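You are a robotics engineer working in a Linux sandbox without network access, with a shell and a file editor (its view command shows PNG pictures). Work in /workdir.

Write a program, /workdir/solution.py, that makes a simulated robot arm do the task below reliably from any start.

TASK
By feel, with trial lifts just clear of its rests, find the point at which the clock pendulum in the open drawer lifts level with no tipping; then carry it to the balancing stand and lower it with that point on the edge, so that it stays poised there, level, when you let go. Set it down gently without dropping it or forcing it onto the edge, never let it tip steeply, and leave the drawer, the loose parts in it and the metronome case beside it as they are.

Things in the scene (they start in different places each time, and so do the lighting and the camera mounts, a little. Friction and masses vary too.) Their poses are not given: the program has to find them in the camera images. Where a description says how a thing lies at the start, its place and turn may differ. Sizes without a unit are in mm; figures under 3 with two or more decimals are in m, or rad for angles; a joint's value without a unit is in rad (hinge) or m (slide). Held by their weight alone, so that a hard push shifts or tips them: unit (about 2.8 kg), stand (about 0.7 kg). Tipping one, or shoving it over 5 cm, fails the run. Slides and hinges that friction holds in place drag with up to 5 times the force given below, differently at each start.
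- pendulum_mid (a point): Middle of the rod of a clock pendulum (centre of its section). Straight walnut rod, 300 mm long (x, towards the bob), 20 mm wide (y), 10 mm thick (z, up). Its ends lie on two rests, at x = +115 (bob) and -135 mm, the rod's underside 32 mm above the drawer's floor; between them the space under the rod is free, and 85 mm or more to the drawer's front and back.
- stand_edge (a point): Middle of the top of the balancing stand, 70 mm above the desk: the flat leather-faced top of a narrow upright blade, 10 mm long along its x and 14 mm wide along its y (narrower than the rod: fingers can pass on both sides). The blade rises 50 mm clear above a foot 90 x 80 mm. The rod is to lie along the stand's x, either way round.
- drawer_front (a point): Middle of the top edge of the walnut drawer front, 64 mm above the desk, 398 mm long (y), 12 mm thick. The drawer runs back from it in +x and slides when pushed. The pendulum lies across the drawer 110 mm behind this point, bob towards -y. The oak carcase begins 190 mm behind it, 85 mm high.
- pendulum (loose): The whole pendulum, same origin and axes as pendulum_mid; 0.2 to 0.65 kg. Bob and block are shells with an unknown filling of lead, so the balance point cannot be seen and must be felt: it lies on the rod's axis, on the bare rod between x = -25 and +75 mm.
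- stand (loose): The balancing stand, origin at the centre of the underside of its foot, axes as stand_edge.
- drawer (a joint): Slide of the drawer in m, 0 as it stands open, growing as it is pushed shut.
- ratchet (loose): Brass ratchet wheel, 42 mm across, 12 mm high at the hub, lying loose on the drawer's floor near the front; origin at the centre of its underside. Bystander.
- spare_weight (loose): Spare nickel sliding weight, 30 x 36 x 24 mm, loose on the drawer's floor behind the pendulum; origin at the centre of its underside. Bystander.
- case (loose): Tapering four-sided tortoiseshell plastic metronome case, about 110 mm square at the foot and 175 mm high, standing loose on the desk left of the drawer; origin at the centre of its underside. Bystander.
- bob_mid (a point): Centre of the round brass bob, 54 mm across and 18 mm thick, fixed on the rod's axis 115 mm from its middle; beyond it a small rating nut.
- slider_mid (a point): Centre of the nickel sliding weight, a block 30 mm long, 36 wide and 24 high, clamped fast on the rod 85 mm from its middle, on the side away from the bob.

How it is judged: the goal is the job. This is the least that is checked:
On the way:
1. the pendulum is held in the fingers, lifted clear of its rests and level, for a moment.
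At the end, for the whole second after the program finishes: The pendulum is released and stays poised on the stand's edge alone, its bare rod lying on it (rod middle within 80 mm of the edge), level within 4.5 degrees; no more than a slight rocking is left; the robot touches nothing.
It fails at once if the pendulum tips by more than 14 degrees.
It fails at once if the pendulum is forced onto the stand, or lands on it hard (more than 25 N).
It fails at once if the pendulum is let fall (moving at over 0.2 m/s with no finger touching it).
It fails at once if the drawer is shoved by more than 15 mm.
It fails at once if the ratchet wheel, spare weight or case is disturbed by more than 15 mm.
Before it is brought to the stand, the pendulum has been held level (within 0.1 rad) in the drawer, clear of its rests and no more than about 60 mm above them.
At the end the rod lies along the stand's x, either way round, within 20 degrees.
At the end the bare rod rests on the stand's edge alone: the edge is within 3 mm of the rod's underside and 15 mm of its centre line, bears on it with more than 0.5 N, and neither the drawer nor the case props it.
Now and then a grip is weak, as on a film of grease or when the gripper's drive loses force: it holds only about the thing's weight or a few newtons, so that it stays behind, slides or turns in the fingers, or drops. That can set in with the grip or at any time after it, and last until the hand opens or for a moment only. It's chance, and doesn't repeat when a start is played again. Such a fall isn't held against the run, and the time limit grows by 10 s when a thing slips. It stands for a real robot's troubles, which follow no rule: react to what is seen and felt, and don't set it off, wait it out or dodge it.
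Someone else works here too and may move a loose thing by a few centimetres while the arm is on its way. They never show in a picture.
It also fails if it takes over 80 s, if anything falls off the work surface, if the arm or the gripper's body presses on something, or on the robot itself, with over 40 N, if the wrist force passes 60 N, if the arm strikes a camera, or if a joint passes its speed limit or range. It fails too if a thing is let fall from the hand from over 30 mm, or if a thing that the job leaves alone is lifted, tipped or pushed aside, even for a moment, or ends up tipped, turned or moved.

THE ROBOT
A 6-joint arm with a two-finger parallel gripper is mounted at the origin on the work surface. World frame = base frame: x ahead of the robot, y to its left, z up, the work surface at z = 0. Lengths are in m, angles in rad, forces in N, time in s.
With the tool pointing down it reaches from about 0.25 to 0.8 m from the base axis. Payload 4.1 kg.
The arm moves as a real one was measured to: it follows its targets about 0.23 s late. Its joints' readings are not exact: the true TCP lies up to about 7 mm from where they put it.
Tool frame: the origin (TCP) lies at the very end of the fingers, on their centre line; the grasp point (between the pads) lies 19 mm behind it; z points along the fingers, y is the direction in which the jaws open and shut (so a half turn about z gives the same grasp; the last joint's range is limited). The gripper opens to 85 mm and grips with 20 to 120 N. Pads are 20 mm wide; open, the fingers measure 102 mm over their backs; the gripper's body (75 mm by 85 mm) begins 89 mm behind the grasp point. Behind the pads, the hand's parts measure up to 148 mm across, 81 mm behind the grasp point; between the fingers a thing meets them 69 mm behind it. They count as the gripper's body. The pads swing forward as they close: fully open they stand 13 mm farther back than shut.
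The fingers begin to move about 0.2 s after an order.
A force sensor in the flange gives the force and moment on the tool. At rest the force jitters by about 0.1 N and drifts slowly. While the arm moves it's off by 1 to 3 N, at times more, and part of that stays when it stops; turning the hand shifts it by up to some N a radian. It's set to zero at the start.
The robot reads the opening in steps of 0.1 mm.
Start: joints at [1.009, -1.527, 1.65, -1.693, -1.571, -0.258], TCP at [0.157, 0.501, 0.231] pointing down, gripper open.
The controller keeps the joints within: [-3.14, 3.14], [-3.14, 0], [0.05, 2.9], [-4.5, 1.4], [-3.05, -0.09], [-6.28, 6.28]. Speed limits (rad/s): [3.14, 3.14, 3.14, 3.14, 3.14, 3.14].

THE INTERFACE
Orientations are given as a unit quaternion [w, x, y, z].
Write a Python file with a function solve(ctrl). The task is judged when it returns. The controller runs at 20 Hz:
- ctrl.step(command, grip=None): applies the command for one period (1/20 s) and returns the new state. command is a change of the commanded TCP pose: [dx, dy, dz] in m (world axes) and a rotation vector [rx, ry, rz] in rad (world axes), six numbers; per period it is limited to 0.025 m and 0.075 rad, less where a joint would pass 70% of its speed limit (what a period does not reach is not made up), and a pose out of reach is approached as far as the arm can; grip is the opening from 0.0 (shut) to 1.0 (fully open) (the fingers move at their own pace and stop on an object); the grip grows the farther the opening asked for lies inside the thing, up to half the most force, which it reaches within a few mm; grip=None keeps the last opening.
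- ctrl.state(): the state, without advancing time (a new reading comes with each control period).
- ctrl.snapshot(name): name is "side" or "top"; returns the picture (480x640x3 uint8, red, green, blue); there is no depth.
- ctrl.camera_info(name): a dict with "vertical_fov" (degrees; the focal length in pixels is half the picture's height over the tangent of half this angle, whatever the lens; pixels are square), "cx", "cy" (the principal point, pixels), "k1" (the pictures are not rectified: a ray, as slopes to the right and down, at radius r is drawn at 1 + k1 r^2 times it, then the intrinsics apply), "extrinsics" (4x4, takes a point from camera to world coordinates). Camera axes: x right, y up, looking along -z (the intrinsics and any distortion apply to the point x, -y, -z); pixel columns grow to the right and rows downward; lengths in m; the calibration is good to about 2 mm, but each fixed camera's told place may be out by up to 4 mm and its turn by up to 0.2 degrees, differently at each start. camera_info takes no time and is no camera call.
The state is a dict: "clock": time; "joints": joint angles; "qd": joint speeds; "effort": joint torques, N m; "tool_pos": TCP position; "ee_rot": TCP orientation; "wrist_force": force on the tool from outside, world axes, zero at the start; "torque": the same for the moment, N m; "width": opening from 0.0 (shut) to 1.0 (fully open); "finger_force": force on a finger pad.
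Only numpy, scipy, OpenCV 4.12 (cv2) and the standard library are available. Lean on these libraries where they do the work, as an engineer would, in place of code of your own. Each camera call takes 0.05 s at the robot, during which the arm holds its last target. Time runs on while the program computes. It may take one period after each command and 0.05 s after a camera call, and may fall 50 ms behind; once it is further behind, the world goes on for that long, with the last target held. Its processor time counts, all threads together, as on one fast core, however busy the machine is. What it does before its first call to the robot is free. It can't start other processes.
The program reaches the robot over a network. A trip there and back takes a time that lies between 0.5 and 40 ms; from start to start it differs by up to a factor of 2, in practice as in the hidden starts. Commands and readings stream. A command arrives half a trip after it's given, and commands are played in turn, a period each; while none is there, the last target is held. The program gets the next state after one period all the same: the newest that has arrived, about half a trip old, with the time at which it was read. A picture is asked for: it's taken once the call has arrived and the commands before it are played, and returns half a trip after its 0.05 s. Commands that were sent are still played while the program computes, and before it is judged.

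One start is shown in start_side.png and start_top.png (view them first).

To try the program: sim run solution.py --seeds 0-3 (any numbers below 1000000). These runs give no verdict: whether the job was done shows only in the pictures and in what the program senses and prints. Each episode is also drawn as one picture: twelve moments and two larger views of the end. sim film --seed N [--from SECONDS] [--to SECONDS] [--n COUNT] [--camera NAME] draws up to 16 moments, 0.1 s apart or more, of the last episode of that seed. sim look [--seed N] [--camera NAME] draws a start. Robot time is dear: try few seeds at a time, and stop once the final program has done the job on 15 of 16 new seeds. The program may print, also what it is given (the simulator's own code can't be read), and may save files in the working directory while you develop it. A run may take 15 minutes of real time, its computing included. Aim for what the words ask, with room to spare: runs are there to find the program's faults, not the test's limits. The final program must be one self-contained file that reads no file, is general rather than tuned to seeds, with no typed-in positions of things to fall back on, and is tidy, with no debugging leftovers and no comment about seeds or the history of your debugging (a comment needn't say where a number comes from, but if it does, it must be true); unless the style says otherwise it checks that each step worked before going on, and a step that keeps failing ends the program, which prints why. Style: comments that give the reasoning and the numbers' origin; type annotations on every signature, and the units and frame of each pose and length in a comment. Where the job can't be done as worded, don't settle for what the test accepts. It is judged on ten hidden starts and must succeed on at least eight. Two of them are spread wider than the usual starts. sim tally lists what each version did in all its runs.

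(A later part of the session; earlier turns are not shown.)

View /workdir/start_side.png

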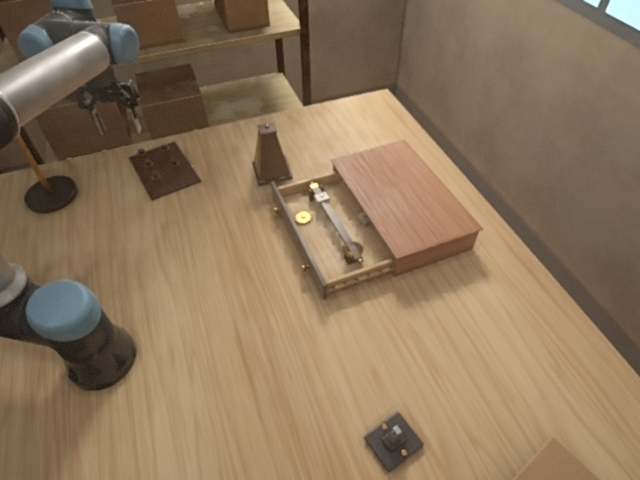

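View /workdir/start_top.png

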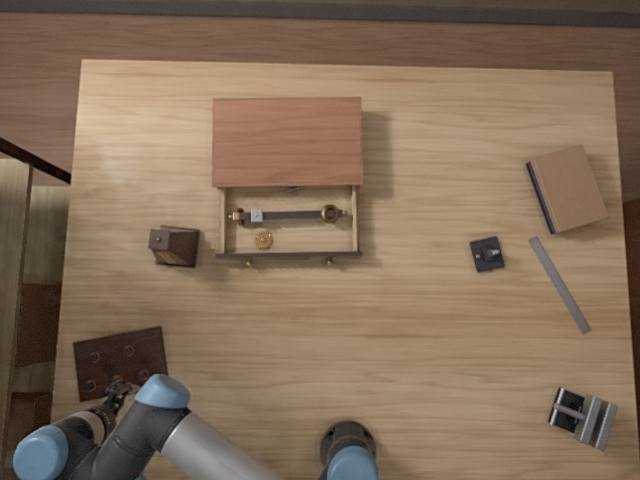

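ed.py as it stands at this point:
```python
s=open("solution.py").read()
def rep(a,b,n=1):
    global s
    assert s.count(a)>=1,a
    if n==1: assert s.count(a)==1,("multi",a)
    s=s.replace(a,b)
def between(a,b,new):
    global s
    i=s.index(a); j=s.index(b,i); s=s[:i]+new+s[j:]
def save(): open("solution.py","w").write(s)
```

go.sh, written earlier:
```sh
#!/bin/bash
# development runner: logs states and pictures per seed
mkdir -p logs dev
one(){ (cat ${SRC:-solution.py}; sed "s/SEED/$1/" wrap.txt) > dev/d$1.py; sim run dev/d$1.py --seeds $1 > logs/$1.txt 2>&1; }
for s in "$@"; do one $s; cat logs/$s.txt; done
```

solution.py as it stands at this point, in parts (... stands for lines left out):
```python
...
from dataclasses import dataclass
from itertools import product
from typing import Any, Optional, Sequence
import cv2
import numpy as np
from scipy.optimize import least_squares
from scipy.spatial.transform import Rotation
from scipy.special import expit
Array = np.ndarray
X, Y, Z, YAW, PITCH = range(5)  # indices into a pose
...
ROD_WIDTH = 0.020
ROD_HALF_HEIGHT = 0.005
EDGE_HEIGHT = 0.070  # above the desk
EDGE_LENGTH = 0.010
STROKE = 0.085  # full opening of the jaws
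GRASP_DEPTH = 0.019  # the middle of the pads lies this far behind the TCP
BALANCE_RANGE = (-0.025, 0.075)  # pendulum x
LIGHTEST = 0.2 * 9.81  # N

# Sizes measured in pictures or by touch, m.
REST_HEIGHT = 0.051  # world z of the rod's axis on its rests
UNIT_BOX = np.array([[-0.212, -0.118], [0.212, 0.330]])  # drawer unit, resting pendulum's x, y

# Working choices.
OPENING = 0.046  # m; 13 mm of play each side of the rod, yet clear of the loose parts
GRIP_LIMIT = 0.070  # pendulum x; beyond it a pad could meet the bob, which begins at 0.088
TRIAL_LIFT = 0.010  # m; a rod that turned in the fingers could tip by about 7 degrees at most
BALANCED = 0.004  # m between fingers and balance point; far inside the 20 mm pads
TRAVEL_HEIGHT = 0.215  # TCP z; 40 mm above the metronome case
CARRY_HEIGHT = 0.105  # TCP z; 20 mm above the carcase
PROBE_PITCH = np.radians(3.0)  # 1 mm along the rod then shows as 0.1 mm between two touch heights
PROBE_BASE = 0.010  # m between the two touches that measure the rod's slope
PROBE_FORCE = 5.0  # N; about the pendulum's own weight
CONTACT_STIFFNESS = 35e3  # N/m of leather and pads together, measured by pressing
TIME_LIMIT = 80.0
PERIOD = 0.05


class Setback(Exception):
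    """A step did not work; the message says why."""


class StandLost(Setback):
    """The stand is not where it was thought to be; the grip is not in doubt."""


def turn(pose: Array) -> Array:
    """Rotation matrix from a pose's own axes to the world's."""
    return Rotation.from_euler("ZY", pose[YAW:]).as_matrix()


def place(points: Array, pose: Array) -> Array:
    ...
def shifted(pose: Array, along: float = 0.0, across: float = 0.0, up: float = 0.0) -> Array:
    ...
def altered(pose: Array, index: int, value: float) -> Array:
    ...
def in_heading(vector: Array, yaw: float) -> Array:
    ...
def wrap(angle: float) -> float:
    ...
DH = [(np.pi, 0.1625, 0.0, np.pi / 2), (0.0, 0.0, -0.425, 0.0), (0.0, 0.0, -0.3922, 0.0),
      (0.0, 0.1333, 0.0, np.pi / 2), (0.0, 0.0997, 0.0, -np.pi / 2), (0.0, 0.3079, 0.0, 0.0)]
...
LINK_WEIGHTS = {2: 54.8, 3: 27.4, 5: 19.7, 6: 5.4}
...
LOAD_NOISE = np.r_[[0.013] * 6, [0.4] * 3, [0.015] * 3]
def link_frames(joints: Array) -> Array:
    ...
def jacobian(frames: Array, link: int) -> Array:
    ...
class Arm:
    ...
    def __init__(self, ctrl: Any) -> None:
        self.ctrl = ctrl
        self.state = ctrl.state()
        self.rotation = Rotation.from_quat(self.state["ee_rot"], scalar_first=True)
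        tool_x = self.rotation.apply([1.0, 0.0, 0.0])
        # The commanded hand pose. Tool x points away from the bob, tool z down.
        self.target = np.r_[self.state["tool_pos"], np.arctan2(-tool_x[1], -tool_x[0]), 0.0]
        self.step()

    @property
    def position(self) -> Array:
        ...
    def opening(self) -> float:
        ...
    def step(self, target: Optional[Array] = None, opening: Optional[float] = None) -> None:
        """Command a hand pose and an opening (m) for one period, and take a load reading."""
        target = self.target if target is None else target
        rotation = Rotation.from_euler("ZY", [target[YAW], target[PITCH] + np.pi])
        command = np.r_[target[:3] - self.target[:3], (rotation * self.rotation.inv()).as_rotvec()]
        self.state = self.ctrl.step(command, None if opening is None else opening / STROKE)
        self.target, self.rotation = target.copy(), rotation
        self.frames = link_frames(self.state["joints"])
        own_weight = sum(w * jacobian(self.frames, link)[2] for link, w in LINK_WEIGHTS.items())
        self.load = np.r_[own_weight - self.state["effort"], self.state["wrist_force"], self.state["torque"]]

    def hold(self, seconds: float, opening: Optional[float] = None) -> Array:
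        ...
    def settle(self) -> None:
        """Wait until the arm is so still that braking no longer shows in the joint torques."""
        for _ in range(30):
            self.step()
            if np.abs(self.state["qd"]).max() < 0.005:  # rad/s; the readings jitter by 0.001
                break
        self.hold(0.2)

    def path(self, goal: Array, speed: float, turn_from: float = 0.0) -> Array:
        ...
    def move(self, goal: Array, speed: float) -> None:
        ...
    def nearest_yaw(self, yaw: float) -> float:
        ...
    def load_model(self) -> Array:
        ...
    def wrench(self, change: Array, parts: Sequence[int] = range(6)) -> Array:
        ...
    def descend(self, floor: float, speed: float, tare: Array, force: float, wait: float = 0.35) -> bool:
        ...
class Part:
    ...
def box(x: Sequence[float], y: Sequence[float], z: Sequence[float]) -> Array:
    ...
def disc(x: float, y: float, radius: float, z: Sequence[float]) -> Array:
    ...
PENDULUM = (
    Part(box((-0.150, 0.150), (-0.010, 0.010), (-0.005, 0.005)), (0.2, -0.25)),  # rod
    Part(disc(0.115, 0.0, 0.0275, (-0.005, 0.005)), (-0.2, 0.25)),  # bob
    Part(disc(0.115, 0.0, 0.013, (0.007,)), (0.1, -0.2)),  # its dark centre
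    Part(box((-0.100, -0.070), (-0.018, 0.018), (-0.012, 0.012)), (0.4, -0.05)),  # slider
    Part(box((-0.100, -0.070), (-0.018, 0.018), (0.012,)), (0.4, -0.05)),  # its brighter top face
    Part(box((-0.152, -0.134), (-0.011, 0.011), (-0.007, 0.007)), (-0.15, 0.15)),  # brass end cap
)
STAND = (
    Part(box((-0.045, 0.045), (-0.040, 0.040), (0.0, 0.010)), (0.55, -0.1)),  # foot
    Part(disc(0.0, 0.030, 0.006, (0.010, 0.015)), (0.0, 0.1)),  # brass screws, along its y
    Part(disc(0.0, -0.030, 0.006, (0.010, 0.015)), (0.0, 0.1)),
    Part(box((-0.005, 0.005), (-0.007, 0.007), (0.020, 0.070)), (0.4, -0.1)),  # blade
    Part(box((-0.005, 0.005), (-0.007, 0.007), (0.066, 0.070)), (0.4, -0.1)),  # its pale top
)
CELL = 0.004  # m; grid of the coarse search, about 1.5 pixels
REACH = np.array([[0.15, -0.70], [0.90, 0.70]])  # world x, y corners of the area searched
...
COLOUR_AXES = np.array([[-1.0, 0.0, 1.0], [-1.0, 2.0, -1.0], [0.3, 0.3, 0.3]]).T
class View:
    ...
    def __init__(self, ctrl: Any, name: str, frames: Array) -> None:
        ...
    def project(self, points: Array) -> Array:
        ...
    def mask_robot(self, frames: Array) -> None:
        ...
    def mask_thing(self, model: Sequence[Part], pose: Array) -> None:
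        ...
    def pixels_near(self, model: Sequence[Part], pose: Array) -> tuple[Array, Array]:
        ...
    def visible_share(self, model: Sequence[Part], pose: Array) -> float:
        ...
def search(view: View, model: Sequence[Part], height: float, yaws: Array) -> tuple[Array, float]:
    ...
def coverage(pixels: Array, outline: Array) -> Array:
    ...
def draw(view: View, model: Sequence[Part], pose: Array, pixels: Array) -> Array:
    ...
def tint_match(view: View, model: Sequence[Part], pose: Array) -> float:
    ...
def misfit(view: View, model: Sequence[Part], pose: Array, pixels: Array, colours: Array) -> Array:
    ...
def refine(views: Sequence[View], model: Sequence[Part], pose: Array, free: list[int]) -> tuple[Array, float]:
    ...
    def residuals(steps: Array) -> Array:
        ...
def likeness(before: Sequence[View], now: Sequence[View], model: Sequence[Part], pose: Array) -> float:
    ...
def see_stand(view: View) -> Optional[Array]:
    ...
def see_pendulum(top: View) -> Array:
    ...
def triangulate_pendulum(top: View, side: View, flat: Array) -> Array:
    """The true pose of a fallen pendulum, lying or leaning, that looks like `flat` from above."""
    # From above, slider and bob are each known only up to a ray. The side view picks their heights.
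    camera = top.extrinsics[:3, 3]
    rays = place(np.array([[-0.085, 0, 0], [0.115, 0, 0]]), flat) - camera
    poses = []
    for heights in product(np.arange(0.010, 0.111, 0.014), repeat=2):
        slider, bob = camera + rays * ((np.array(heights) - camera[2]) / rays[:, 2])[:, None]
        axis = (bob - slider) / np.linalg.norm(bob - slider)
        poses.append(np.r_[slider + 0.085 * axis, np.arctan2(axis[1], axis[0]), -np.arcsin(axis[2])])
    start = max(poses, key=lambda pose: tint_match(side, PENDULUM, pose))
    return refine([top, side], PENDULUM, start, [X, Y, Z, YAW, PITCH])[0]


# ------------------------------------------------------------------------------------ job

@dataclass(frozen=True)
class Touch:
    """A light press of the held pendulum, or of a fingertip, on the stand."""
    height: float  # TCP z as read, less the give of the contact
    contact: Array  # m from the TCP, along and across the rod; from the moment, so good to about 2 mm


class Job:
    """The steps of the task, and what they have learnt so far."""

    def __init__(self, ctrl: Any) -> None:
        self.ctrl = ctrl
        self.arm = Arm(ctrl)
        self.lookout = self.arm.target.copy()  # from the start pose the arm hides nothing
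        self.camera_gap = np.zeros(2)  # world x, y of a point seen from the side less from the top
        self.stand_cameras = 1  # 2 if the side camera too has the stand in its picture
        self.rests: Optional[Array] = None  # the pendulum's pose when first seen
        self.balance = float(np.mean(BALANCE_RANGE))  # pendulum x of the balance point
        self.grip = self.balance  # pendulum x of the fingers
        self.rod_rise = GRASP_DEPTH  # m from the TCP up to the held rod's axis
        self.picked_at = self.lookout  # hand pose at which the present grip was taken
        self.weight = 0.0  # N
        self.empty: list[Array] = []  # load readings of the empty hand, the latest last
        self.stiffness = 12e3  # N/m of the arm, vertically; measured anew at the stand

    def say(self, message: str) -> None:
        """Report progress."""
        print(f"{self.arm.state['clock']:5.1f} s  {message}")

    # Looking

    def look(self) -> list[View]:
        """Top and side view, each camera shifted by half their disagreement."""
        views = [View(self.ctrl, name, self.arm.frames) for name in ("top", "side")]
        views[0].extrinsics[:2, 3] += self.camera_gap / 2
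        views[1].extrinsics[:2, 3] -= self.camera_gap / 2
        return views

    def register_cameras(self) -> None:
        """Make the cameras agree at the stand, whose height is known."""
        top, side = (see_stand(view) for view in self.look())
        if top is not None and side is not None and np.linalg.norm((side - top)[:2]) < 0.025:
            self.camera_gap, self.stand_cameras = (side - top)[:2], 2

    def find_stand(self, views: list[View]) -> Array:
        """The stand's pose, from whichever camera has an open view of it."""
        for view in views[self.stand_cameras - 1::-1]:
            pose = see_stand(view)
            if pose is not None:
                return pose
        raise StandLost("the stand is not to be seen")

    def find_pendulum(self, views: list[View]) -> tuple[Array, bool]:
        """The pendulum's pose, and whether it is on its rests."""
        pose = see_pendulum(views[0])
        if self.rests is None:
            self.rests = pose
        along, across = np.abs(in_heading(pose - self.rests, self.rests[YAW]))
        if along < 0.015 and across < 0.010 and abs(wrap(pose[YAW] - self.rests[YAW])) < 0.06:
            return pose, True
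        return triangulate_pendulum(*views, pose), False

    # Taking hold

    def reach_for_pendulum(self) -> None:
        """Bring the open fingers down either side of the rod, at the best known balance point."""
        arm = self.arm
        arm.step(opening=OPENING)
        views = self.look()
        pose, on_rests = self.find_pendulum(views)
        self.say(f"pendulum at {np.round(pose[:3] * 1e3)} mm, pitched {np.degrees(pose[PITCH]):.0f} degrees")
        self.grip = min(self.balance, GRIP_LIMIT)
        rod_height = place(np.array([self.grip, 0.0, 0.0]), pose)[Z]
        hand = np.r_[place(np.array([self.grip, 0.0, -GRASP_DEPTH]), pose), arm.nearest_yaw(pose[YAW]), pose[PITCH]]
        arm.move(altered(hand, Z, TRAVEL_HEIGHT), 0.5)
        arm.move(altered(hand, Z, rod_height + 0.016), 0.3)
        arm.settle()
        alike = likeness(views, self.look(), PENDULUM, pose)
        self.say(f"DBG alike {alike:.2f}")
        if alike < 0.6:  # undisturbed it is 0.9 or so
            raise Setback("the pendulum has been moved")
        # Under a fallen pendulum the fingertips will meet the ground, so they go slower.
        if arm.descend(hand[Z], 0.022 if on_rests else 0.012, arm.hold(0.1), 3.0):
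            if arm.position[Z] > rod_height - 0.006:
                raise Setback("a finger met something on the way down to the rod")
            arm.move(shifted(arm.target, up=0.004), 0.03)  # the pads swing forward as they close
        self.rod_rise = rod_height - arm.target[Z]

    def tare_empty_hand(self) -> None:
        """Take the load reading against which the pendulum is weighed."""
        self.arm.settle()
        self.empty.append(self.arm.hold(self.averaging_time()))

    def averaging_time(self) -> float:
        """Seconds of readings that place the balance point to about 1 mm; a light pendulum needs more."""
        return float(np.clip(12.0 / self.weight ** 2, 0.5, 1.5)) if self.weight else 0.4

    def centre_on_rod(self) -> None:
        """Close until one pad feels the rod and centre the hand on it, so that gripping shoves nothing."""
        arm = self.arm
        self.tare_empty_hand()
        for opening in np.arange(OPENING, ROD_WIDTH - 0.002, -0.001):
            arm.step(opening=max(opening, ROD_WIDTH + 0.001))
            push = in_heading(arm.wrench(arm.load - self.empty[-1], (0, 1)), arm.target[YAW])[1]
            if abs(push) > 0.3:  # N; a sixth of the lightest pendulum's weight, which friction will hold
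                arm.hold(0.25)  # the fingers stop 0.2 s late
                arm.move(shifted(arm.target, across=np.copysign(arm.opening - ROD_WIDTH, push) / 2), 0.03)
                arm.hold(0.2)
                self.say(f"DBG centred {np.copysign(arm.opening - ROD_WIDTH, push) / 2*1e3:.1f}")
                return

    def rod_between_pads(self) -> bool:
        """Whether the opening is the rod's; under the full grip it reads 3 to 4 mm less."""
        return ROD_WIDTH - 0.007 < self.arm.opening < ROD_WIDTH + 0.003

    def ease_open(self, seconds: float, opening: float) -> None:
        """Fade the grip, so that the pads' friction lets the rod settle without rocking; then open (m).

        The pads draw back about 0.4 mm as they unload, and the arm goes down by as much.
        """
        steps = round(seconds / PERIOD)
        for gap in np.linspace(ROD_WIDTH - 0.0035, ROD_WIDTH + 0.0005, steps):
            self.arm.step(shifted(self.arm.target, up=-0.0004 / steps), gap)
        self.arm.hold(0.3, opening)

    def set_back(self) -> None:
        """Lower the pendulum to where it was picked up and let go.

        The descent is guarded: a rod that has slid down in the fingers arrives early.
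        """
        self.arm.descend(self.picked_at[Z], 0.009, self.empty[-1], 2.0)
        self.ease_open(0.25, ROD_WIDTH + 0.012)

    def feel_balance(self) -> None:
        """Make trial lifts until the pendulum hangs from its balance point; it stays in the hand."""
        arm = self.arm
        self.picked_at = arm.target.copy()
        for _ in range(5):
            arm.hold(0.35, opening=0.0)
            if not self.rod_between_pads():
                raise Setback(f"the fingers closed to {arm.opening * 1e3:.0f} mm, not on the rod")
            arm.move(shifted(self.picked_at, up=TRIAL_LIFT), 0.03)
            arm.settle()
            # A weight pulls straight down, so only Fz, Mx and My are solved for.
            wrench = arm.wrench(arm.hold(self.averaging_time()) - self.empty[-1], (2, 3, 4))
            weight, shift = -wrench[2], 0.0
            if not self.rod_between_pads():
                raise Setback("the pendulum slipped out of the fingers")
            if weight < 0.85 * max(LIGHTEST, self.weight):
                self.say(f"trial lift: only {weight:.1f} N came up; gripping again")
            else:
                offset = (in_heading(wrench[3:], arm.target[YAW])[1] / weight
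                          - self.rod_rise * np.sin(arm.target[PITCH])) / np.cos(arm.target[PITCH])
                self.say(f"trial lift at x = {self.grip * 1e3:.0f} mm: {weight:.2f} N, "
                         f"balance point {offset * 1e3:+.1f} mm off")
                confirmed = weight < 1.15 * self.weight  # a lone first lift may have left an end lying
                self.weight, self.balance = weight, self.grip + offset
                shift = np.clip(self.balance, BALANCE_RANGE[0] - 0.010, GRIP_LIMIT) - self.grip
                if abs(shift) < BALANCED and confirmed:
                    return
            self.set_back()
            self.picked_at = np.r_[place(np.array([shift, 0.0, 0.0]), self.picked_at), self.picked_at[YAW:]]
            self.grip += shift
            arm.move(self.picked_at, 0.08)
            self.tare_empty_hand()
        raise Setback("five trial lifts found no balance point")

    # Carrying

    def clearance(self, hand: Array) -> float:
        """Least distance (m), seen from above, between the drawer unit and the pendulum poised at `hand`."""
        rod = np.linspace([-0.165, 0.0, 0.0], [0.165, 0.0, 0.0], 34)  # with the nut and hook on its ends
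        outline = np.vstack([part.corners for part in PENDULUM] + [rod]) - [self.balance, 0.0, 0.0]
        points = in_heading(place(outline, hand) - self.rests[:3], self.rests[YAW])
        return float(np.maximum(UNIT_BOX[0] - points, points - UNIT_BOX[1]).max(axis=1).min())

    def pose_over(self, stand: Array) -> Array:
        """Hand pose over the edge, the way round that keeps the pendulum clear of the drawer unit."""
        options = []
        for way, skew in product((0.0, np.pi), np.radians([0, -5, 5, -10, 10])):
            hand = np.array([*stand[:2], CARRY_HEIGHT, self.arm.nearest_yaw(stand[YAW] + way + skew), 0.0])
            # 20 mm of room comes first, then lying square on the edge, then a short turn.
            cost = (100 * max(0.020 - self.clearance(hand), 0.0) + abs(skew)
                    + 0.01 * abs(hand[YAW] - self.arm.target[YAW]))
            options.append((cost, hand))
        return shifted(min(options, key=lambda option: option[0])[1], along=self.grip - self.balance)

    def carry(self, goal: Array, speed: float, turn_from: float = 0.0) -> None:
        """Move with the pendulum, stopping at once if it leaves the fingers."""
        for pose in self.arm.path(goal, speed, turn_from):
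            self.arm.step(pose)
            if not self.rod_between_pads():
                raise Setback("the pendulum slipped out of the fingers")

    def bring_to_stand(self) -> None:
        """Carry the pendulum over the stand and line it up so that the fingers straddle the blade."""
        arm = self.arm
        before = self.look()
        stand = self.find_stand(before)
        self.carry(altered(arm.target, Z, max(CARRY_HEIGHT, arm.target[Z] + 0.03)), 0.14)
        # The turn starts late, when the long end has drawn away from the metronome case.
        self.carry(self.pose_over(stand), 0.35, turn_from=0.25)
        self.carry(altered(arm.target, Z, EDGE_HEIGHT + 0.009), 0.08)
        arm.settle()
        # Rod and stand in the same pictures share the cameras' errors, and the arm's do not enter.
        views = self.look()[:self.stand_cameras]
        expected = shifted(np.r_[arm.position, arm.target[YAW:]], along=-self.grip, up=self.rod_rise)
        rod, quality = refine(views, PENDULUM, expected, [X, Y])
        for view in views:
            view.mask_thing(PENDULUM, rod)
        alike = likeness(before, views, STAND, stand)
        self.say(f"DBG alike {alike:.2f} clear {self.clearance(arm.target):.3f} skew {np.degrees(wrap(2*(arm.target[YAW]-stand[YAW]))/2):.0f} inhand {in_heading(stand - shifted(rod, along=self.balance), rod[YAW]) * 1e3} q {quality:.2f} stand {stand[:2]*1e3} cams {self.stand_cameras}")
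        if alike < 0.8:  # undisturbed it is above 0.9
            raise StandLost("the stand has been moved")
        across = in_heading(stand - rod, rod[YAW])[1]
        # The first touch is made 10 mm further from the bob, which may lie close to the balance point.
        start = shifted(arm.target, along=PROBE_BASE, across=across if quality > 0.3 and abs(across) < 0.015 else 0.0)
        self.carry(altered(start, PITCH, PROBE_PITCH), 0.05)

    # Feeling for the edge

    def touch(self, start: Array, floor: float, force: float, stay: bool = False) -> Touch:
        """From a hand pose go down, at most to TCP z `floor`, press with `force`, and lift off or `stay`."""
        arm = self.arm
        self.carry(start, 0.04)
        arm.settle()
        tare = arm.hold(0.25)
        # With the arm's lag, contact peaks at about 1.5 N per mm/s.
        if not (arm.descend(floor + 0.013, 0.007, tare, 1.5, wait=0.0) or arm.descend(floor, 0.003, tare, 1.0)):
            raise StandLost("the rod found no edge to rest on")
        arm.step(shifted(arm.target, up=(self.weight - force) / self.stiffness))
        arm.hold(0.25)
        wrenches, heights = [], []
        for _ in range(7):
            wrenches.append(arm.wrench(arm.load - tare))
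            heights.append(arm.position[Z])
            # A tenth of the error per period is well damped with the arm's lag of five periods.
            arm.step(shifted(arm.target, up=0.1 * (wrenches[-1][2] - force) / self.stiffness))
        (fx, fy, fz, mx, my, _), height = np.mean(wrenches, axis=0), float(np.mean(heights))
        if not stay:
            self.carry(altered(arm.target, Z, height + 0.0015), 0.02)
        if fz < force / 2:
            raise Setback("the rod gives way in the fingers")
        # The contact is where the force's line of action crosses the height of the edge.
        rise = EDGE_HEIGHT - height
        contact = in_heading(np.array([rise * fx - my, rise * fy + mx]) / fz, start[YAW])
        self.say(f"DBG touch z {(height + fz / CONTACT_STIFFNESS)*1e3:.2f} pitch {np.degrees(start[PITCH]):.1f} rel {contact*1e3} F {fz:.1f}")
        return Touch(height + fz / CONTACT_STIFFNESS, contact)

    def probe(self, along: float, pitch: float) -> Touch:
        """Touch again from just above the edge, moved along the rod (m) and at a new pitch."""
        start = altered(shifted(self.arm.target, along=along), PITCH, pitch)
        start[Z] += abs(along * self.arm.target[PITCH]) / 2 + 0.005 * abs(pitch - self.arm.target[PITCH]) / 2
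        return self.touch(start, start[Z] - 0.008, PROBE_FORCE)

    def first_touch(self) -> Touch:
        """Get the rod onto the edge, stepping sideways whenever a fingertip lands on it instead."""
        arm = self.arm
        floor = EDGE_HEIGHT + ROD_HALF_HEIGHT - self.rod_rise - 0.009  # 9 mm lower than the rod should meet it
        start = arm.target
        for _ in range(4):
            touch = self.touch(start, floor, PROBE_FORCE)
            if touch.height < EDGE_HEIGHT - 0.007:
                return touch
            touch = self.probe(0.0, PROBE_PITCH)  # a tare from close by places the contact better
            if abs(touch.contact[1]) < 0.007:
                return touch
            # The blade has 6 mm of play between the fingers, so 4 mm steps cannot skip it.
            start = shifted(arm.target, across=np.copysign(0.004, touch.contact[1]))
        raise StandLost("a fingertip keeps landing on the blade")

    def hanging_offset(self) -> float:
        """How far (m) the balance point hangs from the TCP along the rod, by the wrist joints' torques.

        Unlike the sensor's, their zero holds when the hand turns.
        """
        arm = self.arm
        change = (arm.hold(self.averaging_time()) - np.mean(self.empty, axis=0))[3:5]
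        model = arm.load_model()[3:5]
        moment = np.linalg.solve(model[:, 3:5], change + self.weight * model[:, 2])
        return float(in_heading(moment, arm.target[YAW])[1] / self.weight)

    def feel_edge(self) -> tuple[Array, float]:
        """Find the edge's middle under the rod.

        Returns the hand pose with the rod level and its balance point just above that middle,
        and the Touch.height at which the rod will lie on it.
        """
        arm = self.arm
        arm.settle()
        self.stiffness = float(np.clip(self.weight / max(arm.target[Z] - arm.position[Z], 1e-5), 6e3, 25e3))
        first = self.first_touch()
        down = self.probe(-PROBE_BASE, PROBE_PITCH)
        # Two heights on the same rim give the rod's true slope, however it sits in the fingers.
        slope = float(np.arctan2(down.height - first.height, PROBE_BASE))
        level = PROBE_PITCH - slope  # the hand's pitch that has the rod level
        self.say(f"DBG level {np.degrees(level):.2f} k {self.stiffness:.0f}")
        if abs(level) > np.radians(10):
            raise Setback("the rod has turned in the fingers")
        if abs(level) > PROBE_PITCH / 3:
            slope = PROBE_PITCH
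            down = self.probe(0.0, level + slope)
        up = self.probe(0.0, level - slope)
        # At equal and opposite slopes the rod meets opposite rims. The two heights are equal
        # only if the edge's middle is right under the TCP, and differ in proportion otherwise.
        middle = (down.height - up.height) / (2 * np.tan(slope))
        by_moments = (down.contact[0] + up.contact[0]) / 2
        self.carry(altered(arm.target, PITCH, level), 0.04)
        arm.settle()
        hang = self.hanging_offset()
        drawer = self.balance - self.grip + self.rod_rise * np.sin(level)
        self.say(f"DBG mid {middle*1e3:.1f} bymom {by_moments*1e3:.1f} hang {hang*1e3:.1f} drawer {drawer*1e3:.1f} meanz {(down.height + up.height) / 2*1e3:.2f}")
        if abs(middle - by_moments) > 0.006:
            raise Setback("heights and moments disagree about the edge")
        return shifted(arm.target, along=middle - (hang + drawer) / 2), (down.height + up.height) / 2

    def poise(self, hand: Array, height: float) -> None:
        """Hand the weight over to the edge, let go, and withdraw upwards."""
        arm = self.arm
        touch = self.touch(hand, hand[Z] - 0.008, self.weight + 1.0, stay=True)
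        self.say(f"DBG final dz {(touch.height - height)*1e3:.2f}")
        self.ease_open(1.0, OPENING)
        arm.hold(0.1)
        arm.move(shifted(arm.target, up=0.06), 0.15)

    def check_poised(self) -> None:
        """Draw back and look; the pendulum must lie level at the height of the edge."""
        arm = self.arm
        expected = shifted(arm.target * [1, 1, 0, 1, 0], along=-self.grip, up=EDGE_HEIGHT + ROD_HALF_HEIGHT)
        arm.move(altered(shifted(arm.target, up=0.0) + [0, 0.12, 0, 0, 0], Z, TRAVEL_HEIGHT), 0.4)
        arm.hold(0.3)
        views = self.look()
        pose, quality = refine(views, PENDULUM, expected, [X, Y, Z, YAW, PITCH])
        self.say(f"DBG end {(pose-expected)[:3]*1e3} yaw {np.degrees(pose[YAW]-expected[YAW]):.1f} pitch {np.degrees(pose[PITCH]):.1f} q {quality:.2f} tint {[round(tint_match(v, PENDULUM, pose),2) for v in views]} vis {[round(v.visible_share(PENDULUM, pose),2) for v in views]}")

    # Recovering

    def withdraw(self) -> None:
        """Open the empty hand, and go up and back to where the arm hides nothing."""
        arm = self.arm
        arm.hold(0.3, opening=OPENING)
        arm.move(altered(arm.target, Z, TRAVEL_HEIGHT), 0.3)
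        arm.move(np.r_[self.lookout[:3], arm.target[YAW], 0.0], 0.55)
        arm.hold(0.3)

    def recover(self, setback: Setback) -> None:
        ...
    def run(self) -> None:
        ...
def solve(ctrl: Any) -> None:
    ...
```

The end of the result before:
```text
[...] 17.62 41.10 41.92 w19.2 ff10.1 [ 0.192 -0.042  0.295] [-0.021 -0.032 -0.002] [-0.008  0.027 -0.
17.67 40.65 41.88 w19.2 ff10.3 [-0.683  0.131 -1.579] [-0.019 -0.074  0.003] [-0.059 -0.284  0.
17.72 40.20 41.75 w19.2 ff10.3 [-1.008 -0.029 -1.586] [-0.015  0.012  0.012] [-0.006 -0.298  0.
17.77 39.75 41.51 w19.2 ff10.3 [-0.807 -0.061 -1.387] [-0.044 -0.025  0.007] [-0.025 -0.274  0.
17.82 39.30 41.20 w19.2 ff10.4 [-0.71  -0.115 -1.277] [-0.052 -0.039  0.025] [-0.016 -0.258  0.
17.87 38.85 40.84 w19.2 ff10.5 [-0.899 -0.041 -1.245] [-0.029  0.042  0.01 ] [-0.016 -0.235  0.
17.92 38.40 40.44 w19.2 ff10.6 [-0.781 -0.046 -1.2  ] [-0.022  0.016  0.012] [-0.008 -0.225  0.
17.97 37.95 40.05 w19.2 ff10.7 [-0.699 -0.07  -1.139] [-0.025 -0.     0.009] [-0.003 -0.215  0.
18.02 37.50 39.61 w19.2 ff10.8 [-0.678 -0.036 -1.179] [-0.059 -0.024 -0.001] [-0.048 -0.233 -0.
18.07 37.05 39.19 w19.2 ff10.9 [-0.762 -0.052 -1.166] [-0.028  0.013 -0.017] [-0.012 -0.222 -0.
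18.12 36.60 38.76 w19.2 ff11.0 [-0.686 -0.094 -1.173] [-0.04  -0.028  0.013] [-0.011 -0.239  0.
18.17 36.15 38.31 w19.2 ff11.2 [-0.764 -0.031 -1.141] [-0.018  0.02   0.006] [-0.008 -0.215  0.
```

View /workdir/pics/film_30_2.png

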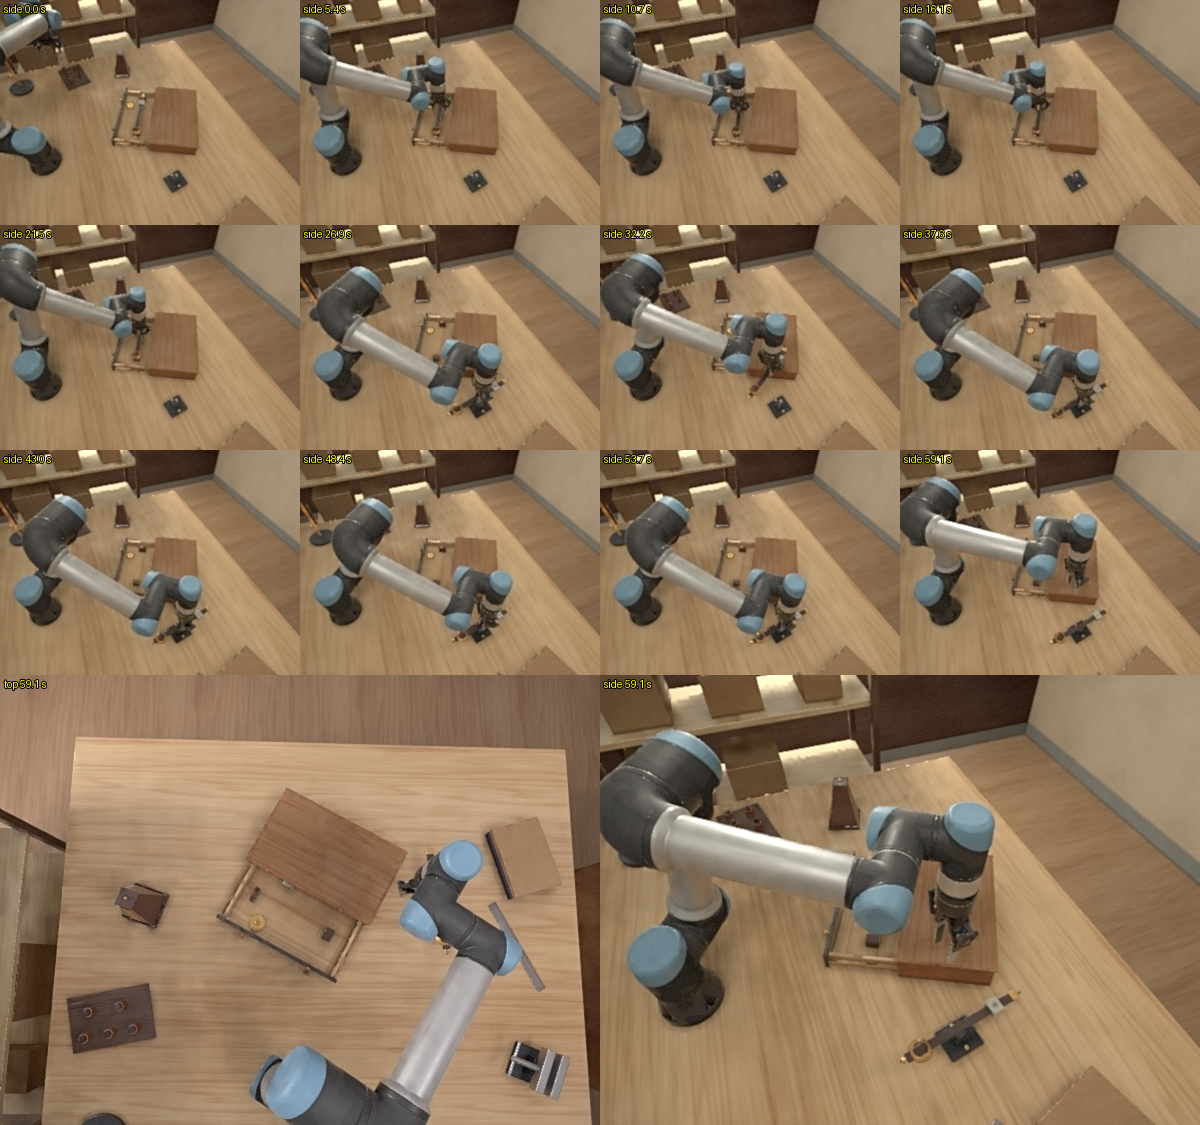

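```bash
cd /workdir; cat > p4.py <<'E'
from ed import *
rep("OPENING = 0.046  # m; 13 mm","OPENING = 0.042  # m; 11 mm")
rep("BALANCED = 0.004 ","BALANCED = 0.003 ")
rep("TIME_LIMIT = 80.0\n",'''FIRM_GRIP = 50.0  # N on a pad; a sound grip reads 60
LOOKOUT = (0.30, 0.20, TRAVEL_HEIGHT)  # TCP position from which the arm hides neither drawer nor stand
TIME_LIMIT = 80.0
''')
rep('''def turn(pose''','''class GripFaltered(Setback):
    """The grip weakened over the stand, so the rod may have shifted in the fingers."""


def turn(pose''')
rep("        self.step()\n\n    @property\n    def position","        self.weakest_grip = 0.0  # N; the least pad force since this was last reset\n        self.step()\n\n    @property\n    def position")
rep("        self.frames = link_frames(","        self.weakest_grip = min(self.weakest_grip, self.state[\"finger_force\"])\n        self.frames = link_frames(")
rep("        self.lookout = self.arm.target.copy()  # from the start pose the arm hides nothing\n","")
rep("self.picked_at = self.lookout  #","self.picked_at = self.arm.target  #")
rep("        self.weight = 0.0  # N\n","        self.over_edge = self.arm.target  # hand pose with the rod level and its balance point over the edge\n        self.weight = 0.0  # N\n")
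rep("        if self.rests is None:\n","        if not self.empty:  # the hand has not been at it yet\n")
rep("self.rests: Optional[Array] = None  # the pendulum's pose when first seen","self.rests = np.zeros(5)  # the pendulum's pose on its rests, once seen")
rep("            arm.move(shifted(self.picked_at, up=TRIAL_LIFT), 0.03)\n","            arm.weakest_grip = np.inf\n            arm.move(shifted(self.picked_at, up=TRIAL_LIFT), 0.03)\n")
rep('''            if weight < 0.85 * max(LIGHTEST, self.weight):
                self.say(f"trial lift: only {weight:.1f} N came up; gripping again")''','''            if arm.weakest_grip < FIRM_GRIP or weight < 0.85 * max(LIGHTEST, self.weight):
                self.say(f"trial lift slipped (grip {arm.weakest_grip:.0f} N, load {weight:.1f} N); gripping again")''')
between("    def bring_to_stand(","    # Feeling for the edge",'''    def bring_to_stand(self) -> None:
        """Carry the pendulum over the stand and work out, by sight, how to line it up with the edge."""
        arm = self.arm
        before = self.look()
        stand = self.find_stand(before)
        self.carry(altered(arm.target, Z, max(CARRY_HEIGHT, arm.target[Z])), 0.14)
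        # The turn starts late, when the long end has drawn away from the metronome case.
        self.carry(self.pose_over(stand), 0.35, turn_from=0.25)
        self.carry(altered(arm.target, Z, HOVER_HEIGHT), 0.08)
        arm.settle()
        views = self.look()[:self.stand_cameras]
        rod = self.see_held_rod(views)
        for view in views:
            view.mask_thing(PENDULUM, rod)
        alike = likeness(before, views, STAND, stand)
        self.say(f"DBG alike {alike:.2f} clear {self.clearance(arm.target):.3f} skew {np.degrees(wrap(2*(arm.target[YAW]-stand[YAW]))/2):.0f} inhand {in_heading(stand - shifted(rod, along=self.balance), rod[YAW]) * 1e3} stand {stand[:2]*1e3} cams {self.stand_cameras}")
        if alike < 0.8:  # undisturbed it is above 0.9
            raise StandLost("the stand has been moved")
        # Rod and stand in the same pictures share the cameras' errors, and the arm's do not enter.
        along, across = in_heading(stand - place(np.array([self.balance, 0.0, 0.0]), rod), rod[YAW])
        self.over_edge = altered(shifted(arm.target, along, across), PITCH, arm.target[PITCH] - rod[PITCH])

    def see_held_rod(self, views: list[View]) -> Array:
        """The held pendulum's pose in the pictures, or by the arm's reading if they show too little."""
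        hand = np.r_[self.arm.position, self.arm.target[YAW:]]
        expected = np.r_[place(np.array([-self.grip, 0.0, self.rod_rise]), hand), hand[YAW:]]
        rod, quality = refine(views, PENDULUM, expected, [X, Y])
        turned, q2 = refine(views, PENDULUM, rod, [X, Y, PITCH])
        self.say(f"DBG held q {quality:.2f} pitch {np.degrees(turned[PITCH]):.1f} q2 {q2:.2f} weakest {self.arm.weakest_grip:.0f}")
        return rod if quality > 0.3 and np.linalg.norm((rod - expected)[:2]) < 0.02 else expected

''')
rep("PROBE_PITCH = np","HOVER_HEIGHT = EDGE_HEIGHT + 0.009  # TCP z; clears the blade despite the arm's 7 mm error\nPROBE_PITCH = np")
rep('''        if fz < force / 2:
            raise Setback("the rod gives way in the fingers")''','''        if arm.weakest_grip < FIRM_GRIP or fz < force / 2:
            raise GripFaltered("the rod gives way in the fingers")''')
rep('''            raise StandLost("the rod found no edge to rest on")''','''            if arm.weakest_grip < FIRM_GRIP:
                raise GripFaltered("the rod gives way in the fingers")
            raise StandLost("the rod found no edge to rest on")''')
rep('''        start = arm.target
        for _ in range(4):''','''        # It starts away from the bob, which may lie close to the balance point.
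        start = shifted(self.over_edge, along=PROBE_BASE) + [0, 0, 0, 0, PROBE_PITCH]
        for _ in range(4):''')
rep("self.probe(0.0, PROBE_PITCH)  # a tare","self.probe(0.0, start[PITCH])  # a tare")
rep('''        arm.settle()
        self.stiffness =''','''        if arm.state["finger_force"] < FIRM_GRIP:
            raise GripFaltered("the grip is weak")
        arm.weakest_grip = np.inf
        self.stiffness =''')
rep("self.probe(-PROBE_BASE, PROBE_PITCH)","self.probe(-PROBE_BASE, arm.target[PITCH])")
rep("level = PROBE_PITCH - slope  #","level = arm.target[PITCH] - slope  #")
rep('''        if abs(level) > np.radians(10):
            raise Setback("the rod has turned in the fingers")
        if abs(level) > PROBE_PITCH / 3:''','''        if abs(slope - PROBE_PITCH) > np.radians(10):
            raise Setback("the rod has turned in the fingers")
        if abs(slope - PROBE_PITCH) > PROBE_PITCH / 3:''')
between("    def check_poised(","    # Recovering",'''    def check_poised(self) -> None:
        """Draw back and look; the pendulum must lie level at the height of the edge."""
        arm = self.arm
        expected = shifted(arm.target * [1, 1, 0, 1, 0], along=-self.grip, up=EDGE_HEIGHT + ROD_HALF_HEIGHT)
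        self.withdraw()
        views = self.look()
        pose, quality = refine(views, PENDULUM, expected, [X, Y, Z, YAW, PITCH])
        self.say(f"DBG end {(pose-expected)[:3]*1e3} yaw {np.degrees(pose[YAW]-expected[YAW]):.1f} pitch {np.degrees(pose[PITCH]):.1f} q {quality:.2f} tint {[round(tint_match(v, PENDULUM, pose),2) for v in views]} vis {[round(v.visible_share(PENDULUM, pose),2) for v in views]}")

''')
rep("        arm.hold(0.1)\n        arm.move(shifted(arm.target, up=0.06), 0.15)\n","")
rep("let go, and withdraw upwards.","and let go.")
rep("over to the edge, and let go","over to the edge and let go")
rep("np.r_[self.lookout[:3], arm.target[YAW], 0.0], 0.55)","np.r_[LOOKOUT, arm.target[YAW], 0.0], 0.5)")
rep("        arm.hold(0.3, opening=OPENING)\n","        arm.hold(0.3 if arm.opening < OPENING - 0.005 else 0.1, opening=OPENING)\n")
save()
E
python3 p4.py; ./go.sh 6 7 8 9 10 11
```

```text
seed 6: stopped at 21.06 s: the program stopped with an error, or used up its computing time (21.06 s, 1.47 s of it while the program computed)
  peaks (forces smoothed over 0.04 s; joint_speed as a share of its limit): {'wrist_N': 5.42, 'joint_speed': 0.42}
  printed:
    Traceback (most recent call last):
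      File "/workdir/dev/d6.py", line 893, in solve
        try: _solve(c)
             ~~~~~~^^^
      File "/workdir/dev/d6.py", line 878, in solve
        Job(ctrl).run()
        ~~~~~~~~~~~~~^^
      File "/workdir/dev/d6.py", line 864, in run
        self.bring_to_stand()
        ~~~~~~~~~~~~~~~~~~~^^
      File "/workdir/dev/d6.py", line 696, in bring_to_stand
        along, across = in_heading(stand - place(np.array([self.balance, 0.0, 0.0]), rod), rod[YAW])
                                   ~~~~~~^~~~~~~~~~~~~~~~~~~~~~~~~~~~~~~~~~~~~~~~~~~~~~~~
    ValueError: operands could not be broadcast together with shapes (5,) (3,) 
      0.8 s  pendulum at [542. 117.  51.] mm, pitched 0 degrees
      4.9 s  DBG alike 0.95
     10.9 s  trial lift at x = 25 mm: 4.80 N, balance point +18.1 mm off
     16.6 s  trial lift at x = 43 mm: 4.81 N, balance point -0.5 mm off
     20.9 s  DBG held q 0.55 pitch 1.1 q2 0.55 weakest 60
     20.9 s  DBG alike 0.98 clear 0.203 skew 0 inhand [-1.17  3.49] stand [ 508.13 -350.28] cams 2
seed 6 drawn, picture: /workdir/pics/film_34_6.png
1 run
seed 7: stopped at 27.47 s: the program stopped with an error, or used up its computing time (27.47 s, 1.43 s of it while the program computed)
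  peaks (forces smoothed over 0.04 s; joint_speed as a share of its limit): {'wrist_N': 6.31, 'joint_speed': 0.32}
  printed:
    Traceback (most recent call last):
      File "/workdir/dev/d7.py", line 893, in solve
        try: _solve(c)
             ~~~~~~^^^
      File "/workdir/dev/d7.py", line 878, in solve
        Job(ctrl).run()
        ~~~~~~~~~~~~~^^
      File "/workdir/dev/d7.py", line 864, in run
        self.bring_to_stand()
        ~~~~~~~~~~~~~~~~~~~^^
      File "/workdir/dev/d7.py", line 696, in bring_to_stand
        along, across = in_heading(stand - place(np.array([self.balance, 0.0, 0.0]), rod), rod[YAW])
                                   ~~~~~~^~~~~~~~~~~~~~~~~~~~~~~~~~~~~~~~~~~~~~~~~~~~~~~~
    ValueError: operands could not be broadcast together with shapes (5,) (3,) 
      0.8 s  pendulum at [580. 110.  51.] mm, pitched 0 degrees
      4.9 s  DBG alike 0.90
     10.9 s  trial lift slipped (grip 10 N, load 1.0 N); gripping again
     15.9 s  trial lift at x = 25 mm: 3.12 N, balance point -23.1 mm off
     22.8 s  trial lift at x = 2 mm: 3.10 N, balance point +0.3 mm off
     27.4 s  DBG held q 0.59 pitch 2.2 q2 0.61 weakest 61
     27.4 s  DBG alike 0.97 clear 0.225 skew 0 inhand [-0.02  2.83] stand [ 563.89 -399.86] cams 2
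seed 7 drawn, picture: /workdir/pics/film_35_7.png
1 run
seed 8: stopped at 46.03 s: the program stopped with an error, or used up its computing time (46.03 s, 1.89 s of it while the program computed)
  peaks (forces smoothed over 0.04 s; joint_speed as a share of its limit): {'wrist_N': 4.08, 'joint_speed': 0.43}; upsets: ['stand was moved 16 mm at 35.8 s']
  printed:
    Traceback (most recent call last):
      File "/workdir/dev/d8.py", line 893, in solve
        try: _solve(c)
             ~~~~~~^^^
      File "/workdir/dev/d8.py", line 878, in solve
        Job(ctrl).run()
        ~~~~~~~~~~~~~^^
      File "/workdir/dev/d8.py", line 864, in run
        self.bring_to_stand()
        ~~~~~~~~~~~~~~~~~~~^^
      File "/workdir/dev/d8.py", line 696, in bring_to_stand
        along, across = in_heading(stand - place(np.array([self.balance, 0.0, 0.0]), rod), rod[YAW])
                                   ~~~~~~^~~~~~~~~~~~~~~~~~~~~~~~~~~~~~~~~~~~~~~~~~~~~~~~
    ValueError: operands could not be broadcast together with shapes (5,) (3,) 
      0.7 s  pendulum at [643. 141.  51.] mm, pitched 0 degrees
      5.1 s  DBG alike 0.97
      9.8 s  DBG centred 1.0
     11.7 s  trial lift at x = 25 mm: 2.57 N, balance point -7.4 mm off
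     19.1 s  trial lift slipped (grip 28 N, load 2.4 N); gripping again
     25.6 s  trial lift at x = 18 mm: 2.57 N, balance point -3.8 mm off
     32.9 s  trial lift at x = 14 mm: 2.58 N, balance point +1.9 mm off
     37.7 s  DBG held q 0.60 pitch 0.4 q2 0.59 weakest 60
     37.7 s  DBG alike 0.64 clear 0.236 skew -0 inhand [2.55 3.1 ] stand [ 504.41 -421.83] cams 2
     37.7 s  setback: the stand has been moved
     45.9 s  DBG held q 0.56 pitch 0.4 q2 0.55 weakest 60
     45.9 s  DBG alike 0.97 clear 0.224 skew -0 inhand [2.73 3.29] stand [ 513.51 -408.73] cams 2
seed 8 drawn, picture: /workdir/pics/film_36_8.png
1 run
seed 9: stopped at 28.72 s: the program stopped with an error, or used up its computing time (28.72 s, 1.62 s of it while the program computed)
  peaks (forces smoothed over 0.04 s; joint_speed as a share of its limit): {'wrist_N': 6.28, 'joint_speed': 0.46}; upsets: ['stand was moved 22 mm at 19.1 s']
  printed:
    Traceback (most recent call last):
      File "/workdir/dev/d9.py", line 893, in solve
        try: _solve(c)
             ~~~~~~^^^
      File "/workdir/dev/d9.py", line 878, in solve
        Job(ctrl).run()
        ~~~~~~~~~~~~~^^
      File "/workdir/dev/d9.py", line 864, in run
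        self.bring_to_stand()
        ~~~~~~~~~~~~~~~~~~~^^
      File "/workdir/dev/d9.py", line 696, in bring_to_stand
        along, across = in_heading(stand - place(np.array([self.balance, 0.0, 0.0]), rod), rod[YAW])
                                   ~~~~~~^~~~~~~~~~~~~~~~~~~~~~~~~~~~~~~~~~~~~~~~~~~~~~~~
    ValueError: operands could not be broadcast together with shapes (5,) (3,) 
      0.7 s  pendulum at [676.  85.  51.] mm, pitched 0 degrees
      5.1 s  DBG alike 0.98
     11.1 s  trial lift at x = 25 mm: 5.64 N, balance point +8.7 mm off
     16.5 s  trial lift at x = 34 mm: 5.62 N, balance point -0.2 mm off
     20.8 s  DBG held q 0.63 pitch 0.4 q2 0.64 weakest 60
     20.8 s  DBG alike 0.25 clear 0.183 skew 0 inhand [-3.22 -4.29] stand [ 450.44 -388.78] cams 2
     20.8 s  setback: the stand has been moved
     28.6 s  DBG held q 0.67 pitch 0.3 q2 0.67 weakest 60
     28.6 s  DBG alike 0.98 clear 0.193 skew 0 inhand [-3.1  -4.37] stand [ 431.38 -400.12] cams 2
seed 9 drawn, picture: /workdir/pics/film_37_9.png
1 run
seed 10: stopped at 21.40 s: the program stopped with an error, or used up its computing time (21.4 s, 1.48 s of it while the program computed)
  peaks (forces smoothed over 0.04 s; joint_speed as a share of its limit): {'wrist_N': 5.55, 'joint_speed': 0.28}
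  printed:
    Traceback (most recent call last):
      File "/workdir/dev/d10.py", line 893, in solve
        try: _solve(c)
             ~~~~~~^^^
      File "/workdir/dev/d10.py", line 878, in solve
        Job(ctrl).run()
        ~~~~~~~~~~~~~^^
      File "/workdir/dev/d10.py", line 864, in run
        self.bring_to_stand()
        ~~~~~~~~~~~~~~~~~~~^^
      File "/workdir/dev/d10.py", line 696, in bring_to_stand
        along, across = in_heading(stand - place(np.array([self.balance, 0.0, 0.0]), rod), rod[YAW])
                                   ~~~~~~^~~~~~~~~~~~~~~~~~~~~~~~~~~~~~~~~~~~~~~~~~~~~~~~
    ValueError: operands could not be broadcast together with shapes (5,) (3,) 
      0.8 s  pendulum at [611. 201.  51.] mm, pitched 0 degrees
      4.8 s  DBG alike 0.97
      9.4 s  DBG centred 2.0
     11.4 s  trial lift at x = 25 mm: 3.93 N, balance point +21.8 mm off
     17.3 s  trial lift at x = 47 mm: 3.94 N, balance point -2.7 mm off
     21.3 s  DBG held q 0.62 pitch 3.1 q2 0.64 weakest 61
     21.3 s  DBG alike 0.96 clear 0.069 skew 0 inhand [-1.61  6.34] stand [ 456.15 -187.54] cams 2
seed 10 drawn, picture: /workdir/pics/film_38_10.png
1 run
seed 11: stopped at 22.77 s: the program stopped with an error, or used up its computing time (22.77 s, 1.79 s of it while the program computed)
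  peaks (forces smoothed over 0.04 s; joint_speed as a share of its limit): {'wrist_N': 4.53, 'joint_speed': 0.5}
  printed:
    Traceback (most recent call last):
      File "/workdir/dev/d11.py", line 893, in solve
        try: _solve(c)
             ~~~~~~^^^
      File "/workdir/dev/d11.py", line 878, in solve
        Job(ctrl).run()
        ~~~~~~~~~~~~~^^
      File "/workdir/dev/d11.py", line 864, in run
        self.bring_to_stand()
        ~~~~~~~~~~~~~~~~~~~^^
      File "/workdir/dev/d11.py", line 696, in bring_to_stand
        along, across = in_heading(stand - place(np.array([self.balance, 0.0, 0.0]), rod), rod[YAW])
                                   ~~~~~~^~~~~~~~~~~~~~~~~~~~~~~~~~~~~~~~~~~~~~~~~~~~~~~~
    ValueError: operands could not be broadcast together with shapes (5,) (3,) 
      0.8 s  pendulum at [545.  53.  51.] mm, pitched 0 degrees
      5.3 s  DBG alike 0.95
      9.9 s  DBG centred 1.5
     11.8 s  trial lift at x = 25 mm: 3.93 N, balance point -4.9 mm off
     17.8 s  trial lift at x = 20 mm: 3.96 N, balance point -0.3 mm off
     22.7 s  DBG held q 0.64 pitch -0.0 q2 0.64 weakest 60
     22.7 s  DBG alike 0.98 clear 0.226 skew -0 inhand [-0.26 -1.52] stand [ 560.6  -411.19] cams 2
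seed 11 drawn, picture: /workdir/pics/film_39_11.png
1 run
```

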